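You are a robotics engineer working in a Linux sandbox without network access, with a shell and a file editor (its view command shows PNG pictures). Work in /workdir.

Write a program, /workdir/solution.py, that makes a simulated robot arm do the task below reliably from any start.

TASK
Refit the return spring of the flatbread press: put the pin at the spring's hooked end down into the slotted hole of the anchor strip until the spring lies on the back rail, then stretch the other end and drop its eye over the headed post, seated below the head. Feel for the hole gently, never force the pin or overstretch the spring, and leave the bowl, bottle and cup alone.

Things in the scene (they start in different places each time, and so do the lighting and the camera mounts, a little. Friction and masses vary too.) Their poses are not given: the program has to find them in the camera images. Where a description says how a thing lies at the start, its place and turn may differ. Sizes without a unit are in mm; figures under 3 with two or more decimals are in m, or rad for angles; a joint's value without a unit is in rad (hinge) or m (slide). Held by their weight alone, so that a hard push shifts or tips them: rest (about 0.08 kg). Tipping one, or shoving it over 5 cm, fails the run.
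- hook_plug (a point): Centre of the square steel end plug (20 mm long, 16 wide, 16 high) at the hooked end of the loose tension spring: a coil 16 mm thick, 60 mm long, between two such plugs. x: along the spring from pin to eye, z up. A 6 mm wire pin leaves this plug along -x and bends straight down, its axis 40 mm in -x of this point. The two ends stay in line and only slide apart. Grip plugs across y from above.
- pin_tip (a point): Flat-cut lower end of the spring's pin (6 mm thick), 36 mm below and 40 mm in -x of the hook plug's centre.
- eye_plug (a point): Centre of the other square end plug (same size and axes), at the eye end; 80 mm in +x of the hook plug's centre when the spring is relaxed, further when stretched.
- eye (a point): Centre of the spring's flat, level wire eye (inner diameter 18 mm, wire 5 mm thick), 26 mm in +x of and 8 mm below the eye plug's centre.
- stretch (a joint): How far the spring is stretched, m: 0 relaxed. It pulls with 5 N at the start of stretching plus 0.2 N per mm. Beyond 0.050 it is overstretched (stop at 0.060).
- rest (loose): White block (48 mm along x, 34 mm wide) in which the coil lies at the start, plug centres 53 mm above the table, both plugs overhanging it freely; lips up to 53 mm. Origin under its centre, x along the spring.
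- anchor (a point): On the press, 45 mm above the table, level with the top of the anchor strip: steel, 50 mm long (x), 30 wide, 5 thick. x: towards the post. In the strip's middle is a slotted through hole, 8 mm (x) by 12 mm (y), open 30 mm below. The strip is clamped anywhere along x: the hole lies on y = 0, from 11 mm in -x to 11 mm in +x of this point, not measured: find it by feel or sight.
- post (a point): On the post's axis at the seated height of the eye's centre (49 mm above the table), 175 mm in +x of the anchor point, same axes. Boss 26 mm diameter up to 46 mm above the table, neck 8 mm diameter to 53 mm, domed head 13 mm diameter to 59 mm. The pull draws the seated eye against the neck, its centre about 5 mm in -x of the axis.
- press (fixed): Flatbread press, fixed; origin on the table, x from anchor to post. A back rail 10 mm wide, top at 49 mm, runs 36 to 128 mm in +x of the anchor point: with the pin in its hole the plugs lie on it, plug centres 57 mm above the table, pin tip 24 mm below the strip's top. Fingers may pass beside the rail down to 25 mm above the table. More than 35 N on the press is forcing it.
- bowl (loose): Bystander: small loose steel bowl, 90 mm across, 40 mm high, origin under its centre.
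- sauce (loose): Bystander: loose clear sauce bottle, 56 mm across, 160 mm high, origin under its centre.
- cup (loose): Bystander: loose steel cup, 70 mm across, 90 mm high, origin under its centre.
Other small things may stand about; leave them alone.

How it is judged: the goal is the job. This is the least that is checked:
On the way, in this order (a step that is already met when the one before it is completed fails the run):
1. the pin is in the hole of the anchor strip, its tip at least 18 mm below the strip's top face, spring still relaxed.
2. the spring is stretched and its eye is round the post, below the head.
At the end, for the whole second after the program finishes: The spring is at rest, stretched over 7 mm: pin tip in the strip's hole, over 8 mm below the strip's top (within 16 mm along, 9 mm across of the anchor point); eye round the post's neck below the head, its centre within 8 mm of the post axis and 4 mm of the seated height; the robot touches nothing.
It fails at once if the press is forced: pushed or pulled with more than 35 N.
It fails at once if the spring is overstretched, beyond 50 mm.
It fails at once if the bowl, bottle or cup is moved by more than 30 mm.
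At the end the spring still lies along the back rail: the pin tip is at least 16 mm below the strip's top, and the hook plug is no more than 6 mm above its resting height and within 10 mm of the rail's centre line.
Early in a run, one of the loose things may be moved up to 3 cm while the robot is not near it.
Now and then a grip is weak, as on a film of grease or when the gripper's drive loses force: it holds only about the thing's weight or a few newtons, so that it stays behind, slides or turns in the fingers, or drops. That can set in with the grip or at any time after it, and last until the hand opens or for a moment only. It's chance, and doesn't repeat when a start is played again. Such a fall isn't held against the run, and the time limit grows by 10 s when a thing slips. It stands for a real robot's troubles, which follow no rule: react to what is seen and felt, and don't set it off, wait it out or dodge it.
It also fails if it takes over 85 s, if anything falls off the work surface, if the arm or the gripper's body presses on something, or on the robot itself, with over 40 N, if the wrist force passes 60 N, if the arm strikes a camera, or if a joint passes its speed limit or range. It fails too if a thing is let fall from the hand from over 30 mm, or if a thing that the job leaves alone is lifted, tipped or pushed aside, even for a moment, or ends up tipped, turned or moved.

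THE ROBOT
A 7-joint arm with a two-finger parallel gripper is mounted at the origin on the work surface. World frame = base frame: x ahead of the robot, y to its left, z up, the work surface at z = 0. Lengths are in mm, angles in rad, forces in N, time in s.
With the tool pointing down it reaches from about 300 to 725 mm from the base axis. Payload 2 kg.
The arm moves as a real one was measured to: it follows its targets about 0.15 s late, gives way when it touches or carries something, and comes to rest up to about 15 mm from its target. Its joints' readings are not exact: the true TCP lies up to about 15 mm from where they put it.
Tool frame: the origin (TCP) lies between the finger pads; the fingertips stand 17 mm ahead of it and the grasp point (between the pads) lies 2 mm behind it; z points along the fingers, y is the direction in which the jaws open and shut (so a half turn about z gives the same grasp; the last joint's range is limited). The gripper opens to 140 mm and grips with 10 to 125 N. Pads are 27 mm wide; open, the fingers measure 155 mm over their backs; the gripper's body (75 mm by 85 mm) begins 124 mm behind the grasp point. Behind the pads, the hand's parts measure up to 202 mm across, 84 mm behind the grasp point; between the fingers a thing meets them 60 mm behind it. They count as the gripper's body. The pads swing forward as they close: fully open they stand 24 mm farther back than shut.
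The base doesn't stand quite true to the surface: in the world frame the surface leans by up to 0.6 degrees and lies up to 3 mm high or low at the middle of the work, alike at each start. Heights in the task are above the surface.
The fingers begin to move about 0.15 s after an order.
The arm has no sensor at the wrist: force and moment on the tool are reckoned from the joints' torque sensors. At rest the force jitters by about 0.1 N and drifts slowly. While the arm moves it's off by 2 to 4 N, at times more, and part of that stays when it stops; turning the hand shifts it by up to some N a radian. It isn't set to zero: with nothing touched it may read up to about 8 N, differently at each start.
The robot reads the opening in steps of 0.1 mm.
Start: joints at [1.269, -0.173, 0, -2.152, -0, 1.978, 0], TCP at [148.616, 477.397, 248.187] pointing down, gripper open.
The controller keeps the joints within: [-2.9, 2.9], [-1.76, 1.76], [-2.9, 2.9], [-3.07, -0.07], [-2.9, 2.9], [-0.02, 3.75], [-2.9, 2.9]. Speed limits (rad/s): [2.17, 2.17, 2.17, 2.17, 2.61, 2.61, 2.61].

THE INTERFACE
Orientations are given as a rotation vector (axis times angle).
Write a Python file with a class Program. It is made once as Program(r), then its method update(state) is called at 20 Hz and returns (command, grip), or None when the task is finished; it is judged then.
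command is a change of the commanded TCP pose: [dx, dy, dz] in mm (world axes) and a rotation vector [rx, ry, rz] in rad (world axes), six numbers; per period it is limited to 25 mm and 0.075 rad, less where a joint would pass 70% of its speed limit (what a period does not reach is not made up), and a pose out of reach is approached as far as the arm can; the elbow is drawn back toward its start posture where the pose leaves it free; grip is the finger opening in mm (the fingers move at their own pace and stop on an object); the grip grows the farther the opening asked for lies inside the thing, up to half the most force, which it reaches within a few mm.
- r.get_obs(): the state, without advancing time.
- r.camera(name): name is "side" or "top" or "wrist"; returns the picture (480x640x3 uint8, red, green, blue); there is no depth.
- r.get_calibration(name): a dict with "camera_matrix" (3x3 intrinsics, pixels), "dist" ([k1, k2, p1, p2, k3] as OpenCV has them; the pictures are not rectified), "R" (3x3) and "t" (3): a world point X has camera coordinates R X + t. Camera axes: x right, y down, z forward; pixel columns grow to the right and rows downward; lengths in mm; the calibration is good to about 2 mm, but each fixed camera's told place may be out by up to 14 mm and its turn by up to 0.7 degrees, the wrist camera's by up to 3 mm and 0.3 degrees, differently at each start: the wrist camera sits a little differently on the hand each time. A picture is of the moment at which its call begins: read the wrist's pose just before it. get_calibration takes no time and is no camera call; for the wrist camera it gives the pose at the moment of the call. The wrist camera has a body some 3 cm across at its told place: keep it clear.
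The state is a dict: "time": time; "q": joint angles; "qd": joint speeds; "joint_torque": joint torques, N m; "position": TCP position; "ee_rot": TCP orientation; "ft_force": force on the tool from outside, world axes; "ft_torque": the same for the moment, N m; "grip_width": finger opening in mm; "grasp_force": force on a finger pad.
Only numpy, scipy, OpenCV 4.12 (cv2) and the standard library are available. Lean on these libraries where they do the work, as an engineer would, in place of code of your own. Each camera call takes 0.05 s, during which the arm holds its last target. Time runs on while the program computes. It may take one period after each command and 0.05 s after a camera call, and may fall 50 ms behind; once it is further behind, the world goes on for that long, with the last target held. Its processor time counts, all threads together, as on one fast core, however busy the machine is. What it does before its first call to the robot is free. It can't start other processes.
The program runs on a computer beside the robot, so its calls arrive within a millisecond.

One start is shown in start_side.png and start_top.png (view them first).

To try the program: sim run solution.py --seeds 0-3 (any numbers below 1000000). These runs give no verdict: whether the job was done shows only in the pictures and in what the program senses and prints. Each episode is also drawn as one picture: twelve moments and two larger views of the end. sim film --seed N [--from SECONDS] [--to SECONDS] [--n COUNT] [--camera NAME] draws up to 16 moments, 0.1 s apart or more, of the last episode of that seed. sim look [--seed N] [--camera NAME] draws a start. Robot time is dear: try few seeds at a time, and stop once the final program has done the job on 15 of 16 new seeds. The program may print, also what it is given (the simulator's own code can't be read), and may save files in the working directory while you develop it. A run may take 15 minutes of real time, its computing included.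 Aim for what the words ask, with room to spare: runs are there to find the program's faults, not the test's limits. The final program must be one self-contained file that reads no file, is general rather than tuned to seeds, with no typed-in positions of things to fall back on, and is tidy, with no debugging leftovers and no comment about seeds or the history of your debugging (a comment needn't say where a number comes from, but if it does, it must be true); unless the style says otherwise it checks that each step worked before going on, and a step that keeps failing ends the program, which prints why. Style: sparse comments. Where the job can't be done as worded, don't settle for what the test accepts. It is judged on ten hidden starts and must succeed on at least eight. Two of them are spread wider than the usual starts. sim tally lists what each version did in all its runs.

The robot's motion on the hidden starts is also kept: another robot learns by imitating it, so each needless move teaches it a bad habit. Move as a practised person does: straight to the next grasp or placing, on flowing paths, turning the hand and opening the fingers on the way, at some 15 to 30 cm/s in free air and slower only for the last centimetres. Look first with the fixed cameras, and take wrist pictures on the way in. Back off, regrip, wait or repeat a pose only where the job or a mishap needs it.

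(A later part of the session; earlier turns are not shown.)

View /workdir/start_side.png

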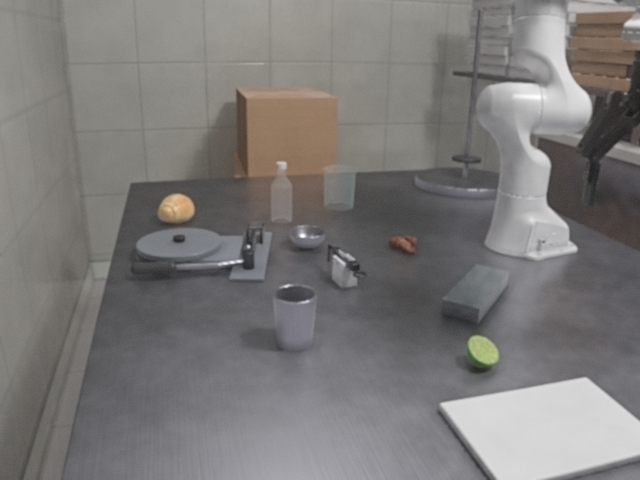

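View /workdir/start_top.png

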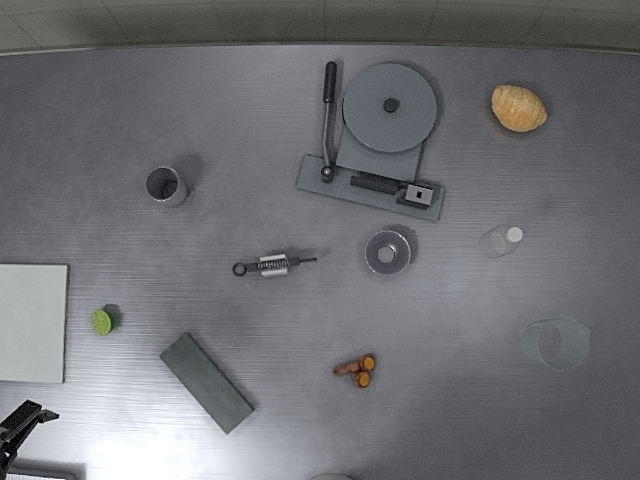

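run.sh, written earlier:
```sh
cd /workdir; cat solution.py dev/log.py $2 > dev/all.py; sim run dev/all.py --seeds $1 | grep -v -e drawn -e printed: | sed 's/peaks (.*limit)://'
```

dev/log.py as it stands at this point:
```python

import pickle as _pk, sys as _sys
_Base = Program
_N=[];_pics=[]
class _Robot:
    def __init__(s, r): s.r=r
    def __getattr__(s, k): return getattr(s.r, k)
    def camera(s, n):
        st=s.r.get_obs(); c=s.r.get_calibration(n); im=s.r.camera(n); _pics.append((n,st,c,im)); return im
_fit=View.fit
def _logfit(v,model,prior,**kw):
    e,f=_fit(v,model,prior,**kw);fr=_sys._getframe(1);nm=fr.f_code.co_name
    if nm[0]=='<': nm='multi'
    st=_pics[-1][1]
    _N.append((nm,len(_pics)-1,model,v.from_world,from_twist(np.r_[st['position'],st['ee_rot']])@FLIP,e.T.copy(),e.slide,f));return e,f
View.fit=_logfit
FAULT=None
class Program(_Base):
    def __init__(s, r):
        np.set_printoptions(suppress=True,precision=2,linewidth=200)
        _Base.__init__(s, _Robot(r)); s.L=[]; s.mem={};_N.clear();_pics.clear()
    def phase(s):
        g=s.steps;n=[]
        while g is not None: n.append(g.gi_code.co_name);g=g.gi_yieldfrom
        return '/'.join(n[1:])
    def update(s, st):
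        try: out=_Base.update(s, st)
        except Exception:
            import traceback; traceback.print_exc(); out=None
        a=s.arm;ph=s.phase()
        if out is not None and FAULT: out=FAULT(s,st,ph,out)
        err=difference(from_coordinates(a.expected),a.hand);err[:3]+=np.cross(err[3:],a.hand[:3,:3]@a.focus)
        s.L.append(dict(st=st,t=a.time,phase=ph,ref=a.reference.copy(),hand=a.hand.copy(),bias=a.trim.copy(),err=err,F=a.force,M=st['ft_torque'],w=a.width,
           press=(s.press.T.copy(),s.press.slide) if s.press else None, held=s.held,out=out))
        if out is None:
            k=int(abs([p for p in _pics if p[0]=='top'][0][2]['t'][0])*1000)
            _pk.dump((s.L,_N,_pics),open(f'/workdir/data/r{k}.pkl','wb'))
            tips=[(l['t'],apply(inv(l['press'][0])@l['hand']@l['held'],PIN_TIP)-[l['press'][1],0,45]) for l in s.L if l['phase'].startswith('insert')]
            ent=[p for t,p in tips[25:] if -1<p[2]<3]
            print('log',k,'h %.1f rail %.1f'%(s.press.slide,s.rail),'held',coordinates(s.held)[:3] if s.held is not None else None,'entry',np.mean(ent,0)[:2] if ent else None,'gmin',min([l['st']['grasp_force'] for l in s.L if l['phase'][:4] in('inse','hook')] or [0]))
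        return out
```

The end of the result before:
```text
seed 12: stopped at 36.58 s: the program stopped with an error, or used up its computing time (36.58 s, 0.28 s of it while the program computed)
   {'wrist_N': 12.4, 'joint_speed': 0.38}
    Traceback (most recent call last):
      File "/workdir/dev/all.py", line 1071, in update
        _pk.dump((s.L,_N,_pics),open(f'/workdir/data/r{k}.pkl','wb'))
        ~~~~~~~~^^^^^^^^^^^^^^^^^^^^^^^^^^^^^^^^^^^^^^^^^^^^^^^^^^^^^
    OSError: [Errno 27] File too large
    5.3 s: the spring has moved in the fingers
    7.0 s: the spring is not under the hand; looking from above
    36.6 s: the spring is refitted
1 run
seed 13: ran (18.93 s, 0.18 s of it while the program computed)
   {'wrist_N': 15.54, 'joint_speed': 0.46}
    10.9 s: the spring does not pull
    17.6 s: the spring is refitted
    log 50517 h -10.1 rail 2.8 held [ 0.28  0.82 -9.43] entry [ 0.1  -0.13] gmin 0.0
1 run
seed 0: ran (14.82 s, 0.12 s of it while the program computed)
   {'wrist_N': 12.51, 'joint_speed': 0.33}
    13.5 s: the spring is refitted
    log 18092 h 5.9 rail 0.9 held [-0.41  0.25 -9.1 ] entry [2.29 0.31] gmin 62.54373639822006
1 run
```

```bash
cd /workdir; sed -i 's/_pics.append((n,st,c,im))/_pics.append((n,st,c,cv2.cvtColor(im,cv2.COLOR_RGB2GRAY)))/' dev/log.py; sed -i "s/^D=np.array/P=[(*p[:3],cv2.cvtColor(p[3],cv2.COLOR_GRAY2RGB)) for p in P]\nD=np.array/" dev/show.py; sim film --seed 12 --from 4.4 --to 7.4 --n 16 --camera wrist;  sim film --seed 12 --from 8 --to 30 --n 16 --camera wrist
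```

```text
picture: /workdir/pics/part_0_12.png
picture: /workdir/pics/part_1_12.png
```

View /workdir/pics/part_0_12.png

View /workdir/pics/part_1_12.png

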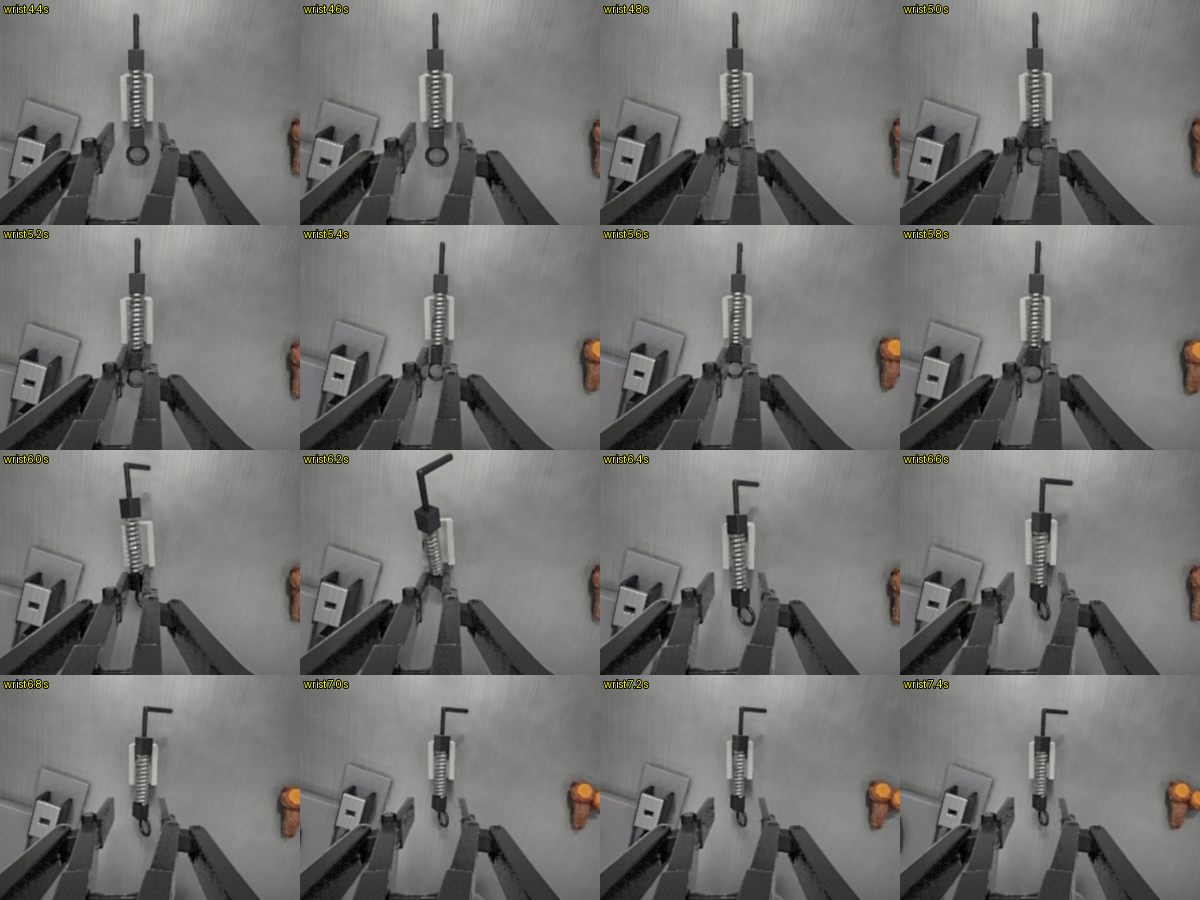

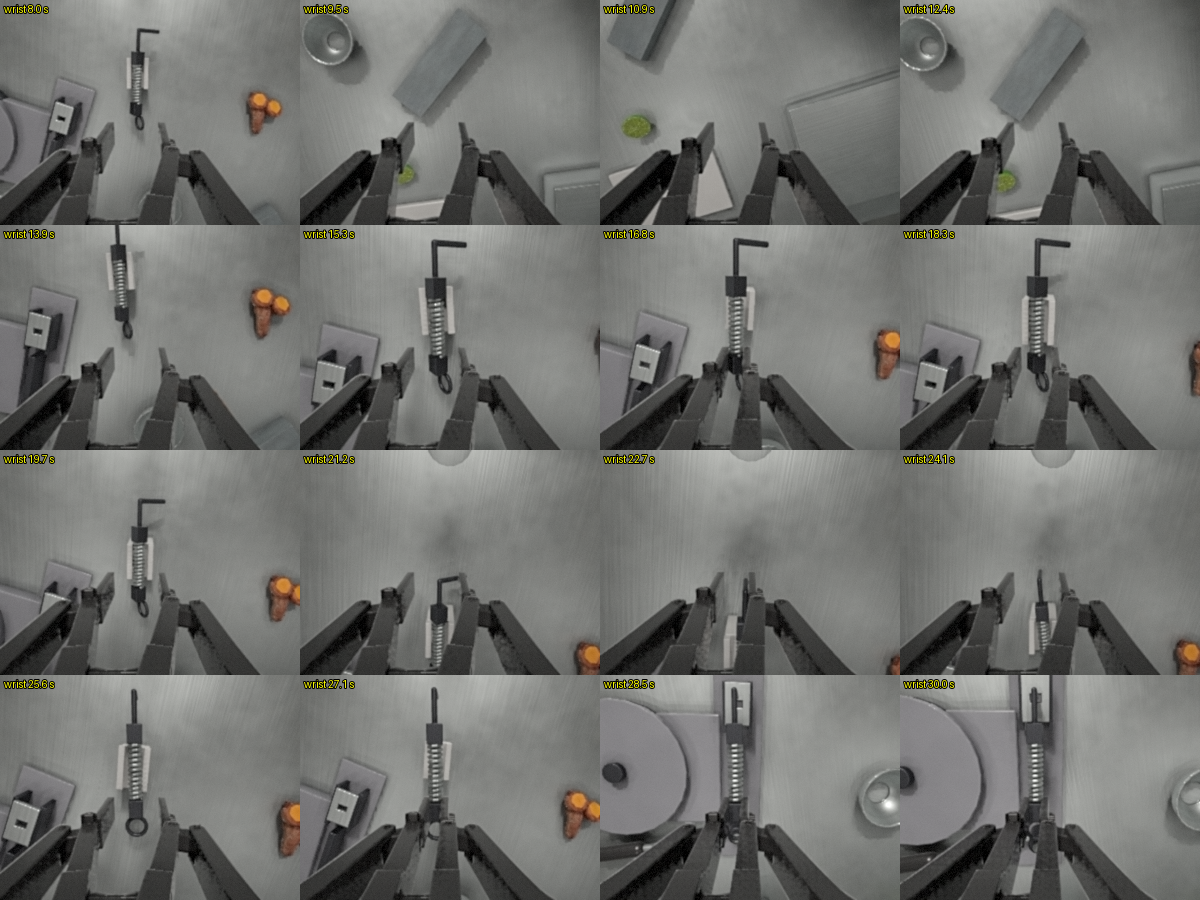

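```bash
cd /workdir && cat -n solution.py | sed -n 1,520p
```

```bash
cd /workdir && cat -n solution.py | sed -n 520,1100p
```

```bash
cd /workdir && cat dev/run.sh dev/log.py dev/fA.py dev/fC.py dev/fD.py dev/show.py; sim tally
```

```text
     1	"""Refit the return spring of a flatbread press.
     2	
     3	The top camera finds spring and press; the wrist camera refines both by fitting
     4	edge models. The spring is held by its eye plug throughout: pin into the hole,
     5	spring onto the rail, then stretch, and eye over the post.
     6	Units: mm, rad, N, s. Poses are 4x4 matrices.
     7	"""
     8	import itertools
     9	
    10	import cv2
    11	import numpy as np
    12	from scipy.spatial.transform import Rotation
    13	
    14	cv2.setNumThreads(1)
    15	
    16	
    17	def pose(xyz=(0, 0, 0), yaw=0.0, pitch=0.0, roll=0.0):
    18	    T = np.eye(4)
    19	    T[:3, :3] = Rotation.from_euler("ZYX", [yaw, pitch, roll]).as_matrix()
    20	    T[:3, 3] = xyz
    21	    return T
    22	
    23	
    24	def from_twist(v):
    25	    T = np.eye(4)
    26	    T[:3, :3] = cv2.Rodrigues(np.array(v[3:6], float))[0]
    27	    T[:3, 3] = v[:3]
    28	    return T
    29	
    30	
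    31	def to_twist(T):
    32	    return np.r_[T[:3, 3], Rotation.from_matrix(T[:3, :3]).as_rotvec()]
    33	
    34	
    35	def apply(T, points):
    36	    return np.asarray(points, float) @ T[:3, :3].T + T[:3, 3]
    37	
    38	
    39	def yaw_of(T):
    40	    return np.arctan2(T[1, 0], T[0, 0])
    41	
    42	
    43	def unit(v):
    44	    return v / (np.linalg.norm(v, axis=-1, keepdims=True) + 1e-9)
    45	
    46	
    47	def box(x, y, z):
    48	    return np.array(list(itertools.product(x, y, z)), float)
    49	
    50	
    51	inv = np.linalg.inv
    52	
    53	# ---------------------------------------------------------------- edge models
    54	# A model has one row per edge sample: point, tangent, wire radius, polarity,
    55	# wall depth, slide. Outlines run anticlockwise seen from outside. A dark wall
    56	# moves the outline down to its foot when it faces the camera; HIDDEN drops the
    57	# sample then. `slide` is how the sample moves along x with the model's one
    58	# free length (the strip's place, the spring's stretch).
    59	DARK, BRIGHT, EITHER = 1, -1, 0
    60	HIDDEN = -1.0
    61	
    62	
    63	def samples(points, tangents, polarity, radius=0.0, wall=0.0, slide=0.0):
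    64	    extra = np.tile([radius, polarity, wall, slide], (len(points), 1))
    65	    return np.hstack([points, np.broadcast_to(tangents, points.shape), extra])
    66	
    67	
    68	def line(a, b, n, polarity, **kw):
    69	    a, b = np.array(a, float), np.array(b, float)
    70	    u = np.linspace(0, 1, 2 * n + 1)[1::2, None]
    71	    return samples(a + u * (b - a), unit(b - a), polarity, **kw)
    72	
    73	
    74	def wire(a, b, n, radius, **kw):
    75	    return np.vstack([line(a, b, n, DARK, radius=radius, **kw),
    76	                      line(b, a, n, DARK, radius=radius, **kw)])
    77	
    78	
    79	def arc(centre, r, n, polarity, span=(0, 360), **kw):
    80	    a = np.radians(np.linspace(*span, 2 * n + 1)[1::2])
    81	    radial = np.c_[np.cos(a), np.sin(a), 0 * a]
    82	    tangent = np.c_[-np.sin(a), np.cos(a), 0 * a] * np.sign(span[1] - span[0])
    83	    return samples(centre + r * radial, tangent, polarity, **kw)
    84	
    85	
    86	def rectangle(x, y, z, nx, ny, polarity, **kw):
    87	    c = [(x[0], y[0], z), (x[1], y[0], z), (x[1], y[1], z), (x[0], y[1], z)]
    88	    return np.vstack([line(c[i], c[(i + 1) % 4], (nx, ny)[i % 2], polarity, **kw)
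    89	                      for i in range(4)])
    90	
    91	
    92	def plug(x, **kw):
    93	    return np.vstack([line((x - 9, -8, 8), (x + 9, -8, 8), 5, DARK, wall=16, **kw),
    94	                      line((x + 9, 8, 8), (x - 9, 8, 8), 5, DARK, wall=16, **kw)])
    95	
    96	
    97	def rolled(model, angle):
    98	    R = pose(roll=angle)[:3, :3]
    99	    return np.hstack([model[:, :3] @ R.T, model[:, 3:6] @ R.T, model[:, 6:]])
   100	
   101	
   102	# Spring frame: origin at the eye plug's centre.
   103	PIN_TIP = np.array([-120.0, 0, -36])
   104	EYE = np.array([26.0, 0, -8])
   105	LENGTH = EYE[0] - PIN_TIP[0]
   106	BEND = arc((-120, 0, 0), 0, 6, DARK, (130, 230), radius=3, slide=-1)
   107	BODY = np.vstack([
   108	    plug(0), plug(-80, slide=-1),
   109	    line((-90, 8, 8), (-90, 4, 8), 3, DARK, wall=16, slide=-1),
   110	    line((-90, -4, 8), (-90, -8, 8), 3, DARK, wall=16, slide=-1),
   111	    wire((-117, 0, 0), (-94, 0, 0), 8, 3, slide=-1)])
   112	RING = np.vstack([arc(EYE, 11.3, 18, DARK, (-125, 125), radius=2.5),
   113	                  arc(EYE, 11.3, 14, DARK, (115, -115), radius=2.5)])
   114	SPRING = np.vstack([BODY, BEND, RING])
   115	SPRING_ON_REST = np.vstack([
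   116	    SPRING,
   117	    line((-64, -17, 0), (-16, -17, 0), 6, BRIGHT), line((-16, 17, 0), (-64, 17, 0), 6, BRIGHT),
   118	    line((-16, -10, 0), (-64, -10, 0), 6, BRIGHT), line((-64, 10, 0), (-16, 10, 0), 6, BRIGHT)])
   119	# A spring that has fallen lies on either side; its frame keeps z up.
   120	SPRING_ON_SIDE = [
   121	    np.vstack([BODY, rolled(wire((-120, 0, -35), (-120, 0, -5), 10, 3), side * np.pi / 2),
   122	               wire((15, 8 * side, 6), (39, 8 * side, 6), 5, 3),
   123	               wire((-68, 0, 0), (-12, 0, 0), 8, 8)]) for side in (1, -1)]
   124	
   125	
   126	def spring_hulls(stretch):
   127	    pin = -120 - stretch
   128	    ring = arc(EYE, 11.3, 12, DARK)[:, :3]
   129	    bead = box((-2.6, 2.6), (-2.6, 2.6), (-2, 2))
   130	    return [box((pin + 29, 11), (-9.5, 9.5), (-8, 8)), box((pin - 4, pin + 30), (-4, 4), (-3, 3)),
   131	            box((pin - 4, pin + 4), (-4, 4), (-36, 0))] + [point + bead for point in ring]
   132	
   133	
   134	# Press frame: origin on the table under the anchor point.
   135	STRIP_TOP, PLUG_HEIGHT, REST_HEIGHT = 45.0, 57.0, 53.0
   136	POST = np.array([175.0, 0, 49])
   137	STRIP = np.vstack([rectangle((-25.2, 25.2), (-15.3, 15.3), 45, 10, 14, BRIGHT, slide=1),
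   138	                   rectangle((-4.65, 4.65), (-6.55, 6.55), 45, 2, 6, DARK, slide=1)])
   139	UPPER_PRESS = np.vstack([
   140	    STRIP,
   141	    line((60, -5, 49), (128, -5, 49), 8, DARK, wall=HIDDEN),
   142	    line((128, 5, 49), (60, 5, 49), 8, DARK, wall=HIDDEN),
   143	    line((128, -4, 49), (128, 4, 49), 3, DARK, wall=HIDDEN),
   144	    arc((175, 0, 46), 13, 24, DARK, wall=HIDDEN),
   145	    arc((85.2, -163.6, 52.5), 13.4, 16, DARK, wall=HIDDEN),
   146	    arc((85.3, -165.5, 36), 94.4, 50, BRIGHT)])
   147	PRESS = np.vstack([
   148	    UPPER_PRESS,
   149	    line((230.7, 34.4, 6), (-58, 34.4, 6), 24, EITHER),
   150	    line((230.7, -30, 6), (230.7, 30, 6), 12, EITHER),
   151	    line((165.6, -26.1, 19), (6.5, -26.1, 19), 16, BRIGHT),
   152	    line((6.5, -38, 19), (6.5, -100, 19), 8, BRIGHT),
   153	    line((165.6, -100, 19), (165.6, -38, 19), 10, EITHER)])
   154	
   155	# Hand frame: at the TCP, x as the tool's, z up the fingers.
   156	FLIP = pose(roll=np.pi)
   157	
   158	
   159	def fingertip(width):
   160	    return 24 * (width / 140) ** 2.4 - 17
   161	
   162	
   163	def pad_model(width):
   164	    """Outline of both pads as the wrist camera sees them."""
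   165	    x, y, z = 12.6, width / 2 + 0.7, fingertip(width) + 0.7
   166	    rows = []
   167	    for s in (1, -1):
   168	        corners = [(x, s * y, z + 20), (x, s * y, z), (-x, s * y, z),
   169	                   (-x, s * (y + 6.2), z), (-x, s * (y + 6.2), z + 30)][::-s]
   170	        rows += [line(a, b, 6, DARK) for a, b in zip(corners, corners[1:])]
   171	    return np.vstack(rows)
   172	
   173	
   174	def finger_hulls(width):
   175	    y, z = width / 2, fingertip(width)
   176	    hulls = []
   177	    for s in (1, -1):
   178	        hulls += [box((-14.5, 14.5), (s * y, s * (y + 9)), (z - 1, z + 70)),
   179	                  box((-12, 17), (s * (y + 1), s * (y + 20)), (z + 45, 125)),
   180	                  box((-10, 20), (s * (y + 10), s * (y + 42)), (z + 65, 125)),
   181	                  box((14, 24), (s * (y - 5), s * (y + 20)), (z + 75, 125))]
   182	    return hulls
   183	
   184	
   185	class View:
   186	    """One picture, with its camera model and a mask of what is in the way."""
   187	
   188	    def __init__(self, picture, calibration):
   189	        self.gray = cv2.GaussianBlur(
   190	            cv2.cvtColor(picture, cv2.COLOR_RGB2GRAY).astype(np.float32), (0, 0), 0.7)
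   191	        self.K = np.array(calibration["camera_matrix"])
   192	        self.k1 = calibration["dist"][0]
   193	        self.from_world = np.eye(4)
   194	        self.from_world[:3, :3] = calibration["R"]
   195	        self.from_world[:3, 3] = calibration["t"]
   196	        self.free = np.zeros(self.gray.shape, np.uint8)
   197	        self.free[4:-4, 4:-4] = 1
   198	
   199	    def pixels(self, points):
   200	        u = np.clip(points[..., :2] / np.maximum(points[..., 2:], 10), -1.2, 1.2)
   201	        r2 = (u[..., :1] ** 2 + u[..., 1:] ** 2).clip(0, 1.5)
   202	        return u * (1 + self.k1 * r2) * self.K[0, 0] + self.K[:2, 2]
   203	
   204	    def hide(self, T, hulls):
   205	        for hull in hulls:
   206	            uv = self.pixels(apply(self.from_world @ T, hull)).round().astype(np.int32)
   207	            cv2.fillConvexPoly(self.free, cv2.convexHull(uv), 0)
   208	
   209	    def read(self, image, uv, interpolation=cv2.INTER_LINEAR):
   210	        return cv2.remap(image, uv.astype(np.float32), None, interpolation)
   211	
   212	    def outline(self, model, T, slide):
   213	        """Outline points and outward directions in the object's frame, and which can show."""
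   214	        eye = inv(self.from_world @ T)[:3, 3]
   215	        points, tangent, wall = model[:, :3].copy(), model[:, 3:6], model[:, 8]
   216	        points[:, 0] += slide * model[:, 9]
   217	        ray = points - eye
   218	        wall_shows = ray[:, 1] * tangent[:, 0] > ray[:, 0] * tangent[:, 1]
   219	        points[:, 2] -= wall_shows * wall.clip(0)
   220	        outward = unit(np.cross(ray, tangent))
   221	        return points + outward * model[:, 6:7], outward, ~(wall_shows & (wall < 0))
   222	
   223	    def share_in_sight(self, model, T):
   224	        uv = self.pixels(apply(self.from_world @ T, model[:, :3]))
   225	        return self.read(self.free, uv[None], cv2.INTER_NEAREST).mean()
   226	
   227	    def edges(self, model, T, slide, reach):
   228	        """Each sample's pixel offset to its edge, the edge's weight, and the Jacobian."""
   229	        points, outward, shows = self.outline(model, T, slide)
   230	        C = self.from_world @ T
   231	        cam = apply(C, points)
   232	        uv = self.pixels(cam)
   233	        along = unit(self.pixels(cam + model[:, 3:6] @ C[:3, :3].T) - uv)
   234	        normal = along[:, ::-1] * [-1, 1]
   235	        shows &= self.read(self.free, uv[None], cv2.INTER_NEAREST)[0] > 0
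   236	
   237	        steps = np.arange(-reach - 1, reach + 1.01, 0.5)
   238	        grid = uv[:, None] + steps[:, None] * normal[:, None]
   239	        profile = sum(self.read(self.gray, grid + k * along[:, None]) for k in (-1.3, 0, 1.3)) / 3
   240	        slope = (profile[:, 2:] - profile[:, :-2]) / (profile.mean(1, keepdims=True) + 30)
   241	        slope = np.where(model[:, 7:8] == EITHER, np.abs(slope), slope * model[:, 7:8]).clip(0)
   242	        before, mid, after, steps = slope[:, :-2], slope[:, 1:-1], slope[:, 2:], steps[2:-2]
   243	        peaks = np.sqrt(mid) * ((mid >= before) & (mid > after)) / (1 + (steps / reach) ** 2)
   244	        peak = np.arange(len(uv)), peaks.argmax(1)
   245	        a, b, c = before[peak], mid[peak], after[peak]
   246	        offset = steps[peak[1]] + 0.25 * ((c - a) / (2 * b - a - c + 1e-9)).clip(-1, 1)
   247	        weight = shows * (peaks[peak] > 0) * b ** 2 / (b ** 2 + 0.02 ** 2)
   248	
   249	        gain = np.c_[normal, -(normal * cam[:, :2]).sum(1) / cam[:, 2]] * self.K[0, 0] / cam[:, 2:]
   250	        gain = gain @ C[:3, :3]
   251	        return offset, weight, np.c_[gain, np.cross(points, gain), gain[:, 0] * model[:, 9]], shows
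   252	
   253	    def support(self, model, T, slide=0.0, within=1.5):
   254	        """The share of the model's visible edges that the picture bears out."""
   255	        offset, weight, _, shows = self.edges(model, T, slide, 3)
   256	        return (weight * (np.abs(offset) < within)).sum() / max(shows.sum(), len(model) / 4)
   257	
   258	    def coil(self, T, stretch):
   259	        """Contrast of a coil's twelve turns, were the spring at T and so far stretched."""
   260	        x, y = np.meshgrid(np.linspace(-66 - stretch, -14, 96), np.linspace(-6, 6, 9))
   261	        points = apply(self.from_world @ T, np.dstack([x, y, np.sqrt(64 - y ** 2)]))
   262	        shade = np.log(self.read(self.gray, self.pixels(points)) + 20)
   263	        wave = np.hanning(96) * np.exp(24j * np.pi * x[0] / (60 + stretch)) / 24
   264	        return np.abs((shade - shade.mean(1, keepdims=True)) @ wave).mean()
   265	
   266	    def fit(self, model, prior, reaches=(5, 3, 2, 2)):
   267	        """Robust Gauss-Newton update of an estimate; also returns the share of edges found."""
   268	        T, slide = prior.T, prior.slide
   269	        information = inv(prior.cov)
   270	        for reach in reaches:
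   271	            offset, weight, J, shows = self.edges(model, T, slide, reach)
   272	            away = np.r_[to_twist(inv(prior.T) @ T), slide - prior.slide]
   273	            step = np.zeros(7)
   274	            for scale in (reach, reach / 2, reach / 4):
   275	                w = weight / (1 + ((offset - J @ step) / scale) ** 2)
   276	                H = (J.T * w) @ J + information
   277	                step = np.linalg.solve(H, (J.T * w) @ offset - information @ away)
   278	            T, slide = T @ from_twist(step), slide + step[6]
   279	        found = (weight * (np.abs(offset - J @ step) < 1)).sum() / max(shows.sum(), 25)
   280	        return Estimate(T, slide, inv(H)), found
   281	
   282	    def search(self, model, guesses, height, reach, cell, slide=0.0, count=1):
   283	        """Best level shifts of the guessed poses, by matching edge directions in a plan view."""
   284	        eye = inv(self.from_world)[:3, 3]
   285	        centre = np.mean([T[:2, 3] for T in guesses], axis=0)
   286	
   287	        def flatten(points):
   288	            return (eye + (points - eye) * (height - eye[2]) / (points[:, 2:] - eye[2]))[:, :2]
   289	
   290	        templates = []
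   291	        for T in guesses:
   292	            points, outward, shows = self.outline(model, T, slide)
   293	            flat = flatten(apply(T, points))
   294	            normal = flatten(apply(T, points + model[:, 3:6])) - flat
   295	            angle = np.arctan2(-normal[:, 0], normal[:, 1]) + np.pi * (model[:, 7] == BRIGHT)
   296	            bins = np.round(angle * 8 / np.pi).astype(int) % 16
   297	            bins = np.where(model[:, 7] == EITHER, 16 + bins % 8, bins)
   298	            templates.append(np.c_[bins, np.round((flat - centre) / cell).astype(int)][shows])
   299	
   300	        n = np.ceil(np.broadcast_to(reach, 2) / cell).astype(int)
   301	        every = np.vstack(templates)[:, 1:]
   302	        low, high = every.min(0), every.max(0)
   303	        xs, ys = (centre[i] + cell / 2 * np.arange(2 * (low[i] - n[i]), 2 * (high[i] + n[i]) + 1)
   304	                  for i in (0, 1))
   305	        C = self.from_world.astype(np.float32)
   306	        cam = (np.float32(xs)[None, :, None] * C[:3, 0] + np.float32(ys)[:, None, None] * C[:3, 1]
   307	               + np.float32(height) * C[:3, 2] + C[:3, 3])
   308	        uv = self.pixels(cam)
   309	        plan = np.log(self.read(self.gray, uv) + 30)
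   310	        size, angle = cv2.cartToPolar(cv2.Sobel(plan, -1, 1, 0), cv2.Sobel(plan, -1, 0, 1))
   311	        size = size / (size + 0.4) * self.read(self.free, uv, cv2.INTER_NEAREST)
   312	        size, angle = (size * 255).astype(np.uint8), (angle * (128 / np.pi)).astype(int).astype(np.uint8)
   313	        maps = []
   314	        for k in range(16):
   315	            table = np.cos((np.arange(256) + 0.5) * np.pi / 128 - k * np.pi / 8).clip(0) ** 6
   316	            response = cv2.multiply(size, cv2.LUT(angle, np.uint8(table * 255)), scale=1 / 255)
   317	            maps.append(cv2.dilate(response, None)[::2, ::2].astype(np.uint16))
   318	        maps += [np.maximum(maps[k], maps[k + 8]) for k in range(8)]
   319	
   320	        hits = []
   321	        for T, template in zip(guesses, templates):
   322	            total = np.zeros(2 * n[::-1] + 1, np.uint16)
   323	            for k, x, y in (template - np.r_[0, low]).tolist():
   324	                total += maps[k][y:y + total.shape[0], x:x + total.shape[1]]
   325	            _, score, _, place = cv2.minMaxLoc(total)
   326	            hit = T.copy()
   327	            hit[:2, 3] += (place - n) * cell
   328	            hits.append((score / len(template), hit))
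   329	        return [T for _, T in sorted(hits, key=lambda h: -h[0])[:count]]
   330	
   331	
   332	def spread(xy, z, tilt, yaw, slide):
   333	    return np.diag(np.square([xy, xy, z, tilt, tilt, yaw, slide]) + 1e-10)
   334	
   335	
   336	class Estimate:
   337	    """A pose and the model's free length, with their covariance in the object's frame."""
   338	
   339	    def __init__(self, T, slide, cov):
   340	        self.T, self.slide, self.cov = T, slide, cov
   341	
   342	    def blurred(self, cov):
   343	        return Estimate(self.T, self.slide, self.cov + cov)
   344	
   345	
   346	def find_from_above(view, coarse, fine, middle, height, slide_spread=0):
   347	    """Search the workspace, at any turn, for a level object whose origin is at `height`."""
   348	    guesses = [pose((520, 0, height), yaw) @ pose((-middle[0], -middle[1], 0))
   349	               for yaw in np.radians(np.arange(0, 360, 5))]
   350	    plane = height + np.median(coarse[:, 2])
   351	    fits = [view.fit(fine, Estimate(T, 0.0, spread(20, 3, .003, .1, slide_spread)))
   352	            for T in view.search(coarse, guesses, plane, (300, 400), 4, count=4)]
   353	    return best(fits)
   354	
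   355	
   356	def best(fits):
   357	    return max(fits, key=lambda fit: fit[1])
   358	
   359	
   360	# -------------------------------------------------------------------- the arm
   361	PERIOD = 0.05
   362	LINKS = [pose((a, 0, 0), roll=twist * np.pi / 2) @ pose((0, 0, d)) for a, d, twist in (
   363	    (0, .333, 0), (0, 0, -1), (0, .316, 1), (.0825, 0, 1), (-.0825, .384, -1), (0, 0, 1), (.088, 0, 1))]
   364	FLANGE, TCP = 0.107, 0.3339
   365	SPEED_LIMITS = np.array([2.17, 2.17, 2.17, 2.17, 2.61, 2.61, 2.61])
   366	# How the arm gives way (SI units).
   367	JOINT_STIFFNESS = np.diag([40, 30, 50, 25, 35, 25, 10])
   368	FLANGE_STIFFNESS = np.diag([750, 750, 750, 15, 15, 15])
   369	JOINT_FRICTION = np.array([.63, 1.12, .38, .93, .77, .93, .47])
   370	TO_MM = np.array([1000, 1000, 1000, 1, 1, 1])
   371	TRIM_LIMIT = np.array([25, 25, 15, .1, .1, .1])
   372	
   373	
   374	def jacobians(q):
   375	    """Jacobians of the flange and of the TCP, in SI units."""
   376	    T, frames = np.eye(4), []
   377	    for link, angle in zip(LINKS, q):
   378	        T = T @ link @ from_twist([0, 0, 0, 0, 0, angle])
   379	        frames.append(T)
   380	    axes, origins = np.array(frames)[:, :3, 2], np.array(frames)[:, :3, 3]
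   381	    return [np.vstack([np.cross(axes, apply(T, (0, 0, d)) - origins).T, axes.T]) for d in (FLANGE, TCP)]
   382	
   383	
   384	def coordinates(T):
   385	    return np.r_[T[:3, 3], Rotation.from_matrix(T[:3, :3]).as_euler("ZYX")]
   386	
   387	
   388	def from_coordinates(c):
   389	    return pose(c[:3], *c[3:])
   390	
   391	
   392	def raised(T, dz):
   393	    return pose((0, 0, dz)) @ T
   394	
   395	
   396	def difference(A, B):
   397	    """Shift and turn from B to A, in world axes."""
   398	    return np.r_[A[:3, 3] - B[:3, 3], Rotation.from_matrix(A[:3, :3] @ B[:3, :3].T).as_rotvec()]
   399	
   400	
   401	def displaced(T, step):
   402	    moved = from_twist(np.r_[0, 0, 0, step[3:]]) @ T
   403	    moved[:3, 3] = T[:3, 3] + step[:3]
   404	    return moved
   405	
   406	
   407	def ease(u):
   408	    u = min(max(u, 0), 1)
   409	    return u ** 3 * (10 - 15 * u + 6 * u ** 2)
   410	
   411	
   412	class Arm:
   413	    """Makes the hand follow `reference`, allowing for lag, joint friction and a known load."""
   414	
   415	    def __init__(self, state):
   416	        self.sense(state)
   417	        self.reference = coordinates(self.hand)
   418	        self.asked, self.asked_at = self.reference.copy(), self.time
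   419	        self.under_way = [self.asked] * 8  # the dead time, in steps of 10 ms
   420	        self.expected, self.expected_rate = self.reference.copy(), np.zeros(6)
   421	        self.sent, self.wanted = self.hand.copy(), self.hand.copy()
   422	        self.trim, self.friction = np.zeros(6), np.zeros(7)
   423	        self.focus = np.zeros(3)  # the point of the hand whose position counts
   424	        self.load = np.zeros(3)
   425	        self.opening = self.width
   426	
   427	    def sense(self, state):
   428	        self.time, self.q, self.qd = state["time"], state["q"], state["qd"]
   429	        self.hand = from_twist(np.r_[state["position"], state["ee_rot"]]) @ FLIP
   430	        self.force = np.array(state["ft_force"])
   431	        self.width = state["grip_width"]
   432	
   433	    def miss(self, T):
   434	        """Where the focus point would be with the hand at T, from where it is, in T's axes."""
   435	        return (apply(T, self.focus) - apply(self.hand, self.focus)) @ T[:3, :3]
   436	
   437	    def command(self):
   438	        dt = self.time - self.asked_at
   439	        for _ in range(round(dt / 0.01)):
   440	            self.under_way.append(self.asked)
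   441	            gap = self.under_way.pop(0) - self.expected
   442	            self.expected_rate += 0.01 * (gap - 0.08 * self.expected_rate) / 0.003
   443	            self.expected += 0.01 * self.expected_rate
   444	        self.asked, self.asked_at = self.reference.copy(), self.time
   445	        flange, tcp = jacobians(self.q)
   446	        to_joints = np.linalg.pinv(tcp) / TO_MM
   447	
   448	        # Feedback acts only on what the usual lag does not explain.
   449	        expected = from_coordinates(self.expected)
   450	        rate = difference(from_coordinates(self.expected + 0.01 * self.expected_rate), expected) / 0.01
   451	        lever = self.hand[:3, :3] @ self.focus
   452	        error = difference(expected, self.hand)
   453	        error[:3] += np.cross(error[3:], lever)
   454	        feedback = np.r_[error[:3].clip(-6, 6), 0.5 * error[3:]]
   455	        feedback[:3] -= np.cross(feedback[3:], lever)
   456	        damping = 0.03 * (rate - TO_MM * (tcp @ self.qd))
   457	        gain = np.interp(np.linalg.norm(rate[:3]), (20, 60), (3, 1.3))
   458	        self.trim = (self.trim + gain * min(dt, 2 * PERIOD) * feedback).clip(-TRIM_LIMIT, TRIM_LIMIT)
   459	        wanted = displaced(from_coordinates(self.reference), self.trim)
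   460	
   461	        # Friction opposes each joint's last turn, the drawing back of the elbow included.
   462	        elbow = -0.04 * self.q[2] * (np.eye(7) - to_joints * TO_MM @ tcp)[2]
   463	        turn = to_joints @ difference(wanted, self.wanted) + elbow
   464	        self.wanted = wanted
   465	        self.friction *= 0.97
   466	        self.friction += (np.sign(turn) - self.friction) * (1 - np.exp(-np.abs(turn) / 0.001))
   467	        torque = JOINT_FRICTION * self.friction - tcp[:3].T @ self.load
   468	        stiffness = JOINT_STIFFNESS + flange.T @ FLANGE_STIFFNESS @ flange
   469	        give = TO_MM * (tcp @ np.linalg.solve(stiffness, torque))
   470	
   471	        step = difference(displaced(wanted, give + 0.4 * feedback + damping), self.sent)
   472	        step /= max(1, np.linalg.norm(step[:3]) / 24, np.linalg.norm(step[3:]) / 0.07,
   473	                    np.abs(to_joints @ step / SPEED_LIMITS).max() / (0.62 * PERIOD))
   474	        self.sent = displaced(self.sent, step)
   475	        return step, self.opening
   476	
   477	    def glide(self, *legs):
   478	        """Set the reference along overlapping legs (goal function, start time, duration).
   479	
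   480	        The goals may drift. Yields, period by period, the time since the last leg ended.
   481	        """
   482	        start = self.reference.copy()
   483	        points = [coordinates(goal()) for goal, _, _ in legs]
   484	        end = max(begin + duration for _, begin, duration in legs)
   485	        for tick in itertools.count(1):
   486	            self.reference, previous = start.copy(), start
   487	            for point, (goal, begin, duration) in zip(points, legs):
   488	                point += 0.4 * (coordinates(goal()) - point)
   489	                self.reference += ease((tick * PERIOD - begin) / duration) * (point - previous)
   490	                previous = point
   491	            yield tick * PERIOD - end + 1e-6
   492	
   493	
   494	class Descent:
   495	    """A height that sinks smoothly towards a floor which may change."""
   496	
   497	    def __init__(self, height):
   498	        self.height, self.speed = height, 0.0
   499	
   500	    def sink(self, floor, limit=200):
   501	        gap = max(self.height - floor, 0)
   502	        self.speed = min(self.speed + 500 * PERIOD, np.sqrt(450 * gap), gap / PERIOD, limit)
   503	        self.height -= self.speed * PERIOD
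   504	        return self.height
   505	
   506	
   507	# -------------------------------------------------------------------- the job
   508	GRIP = pose((0.5, 0, 9.5))  # the hand in the spring's frame
   509	SIDE_GRIP = pose((-3, 0, 10))
   510	OPEN, LIGHT, SHUT = 48, 14.5, 0
   511	EMPTY = 8  # a smaller opening means that the plug is not between the pads
   512	PIN_DEPTH = 24.0
   513	PIVOT = 42.5  # height of the hole's middle, about which the pinned spring tilts
   514	EYE_CLEAR = 65.0  # height at which the eye passes over the head
   515	ATTEMPTS = 6
   516	
   517	
   518	class Mishap(Exception):
   519	    """A step did not work; it is worth setting the spring down and gripping afresh."""
   520
```

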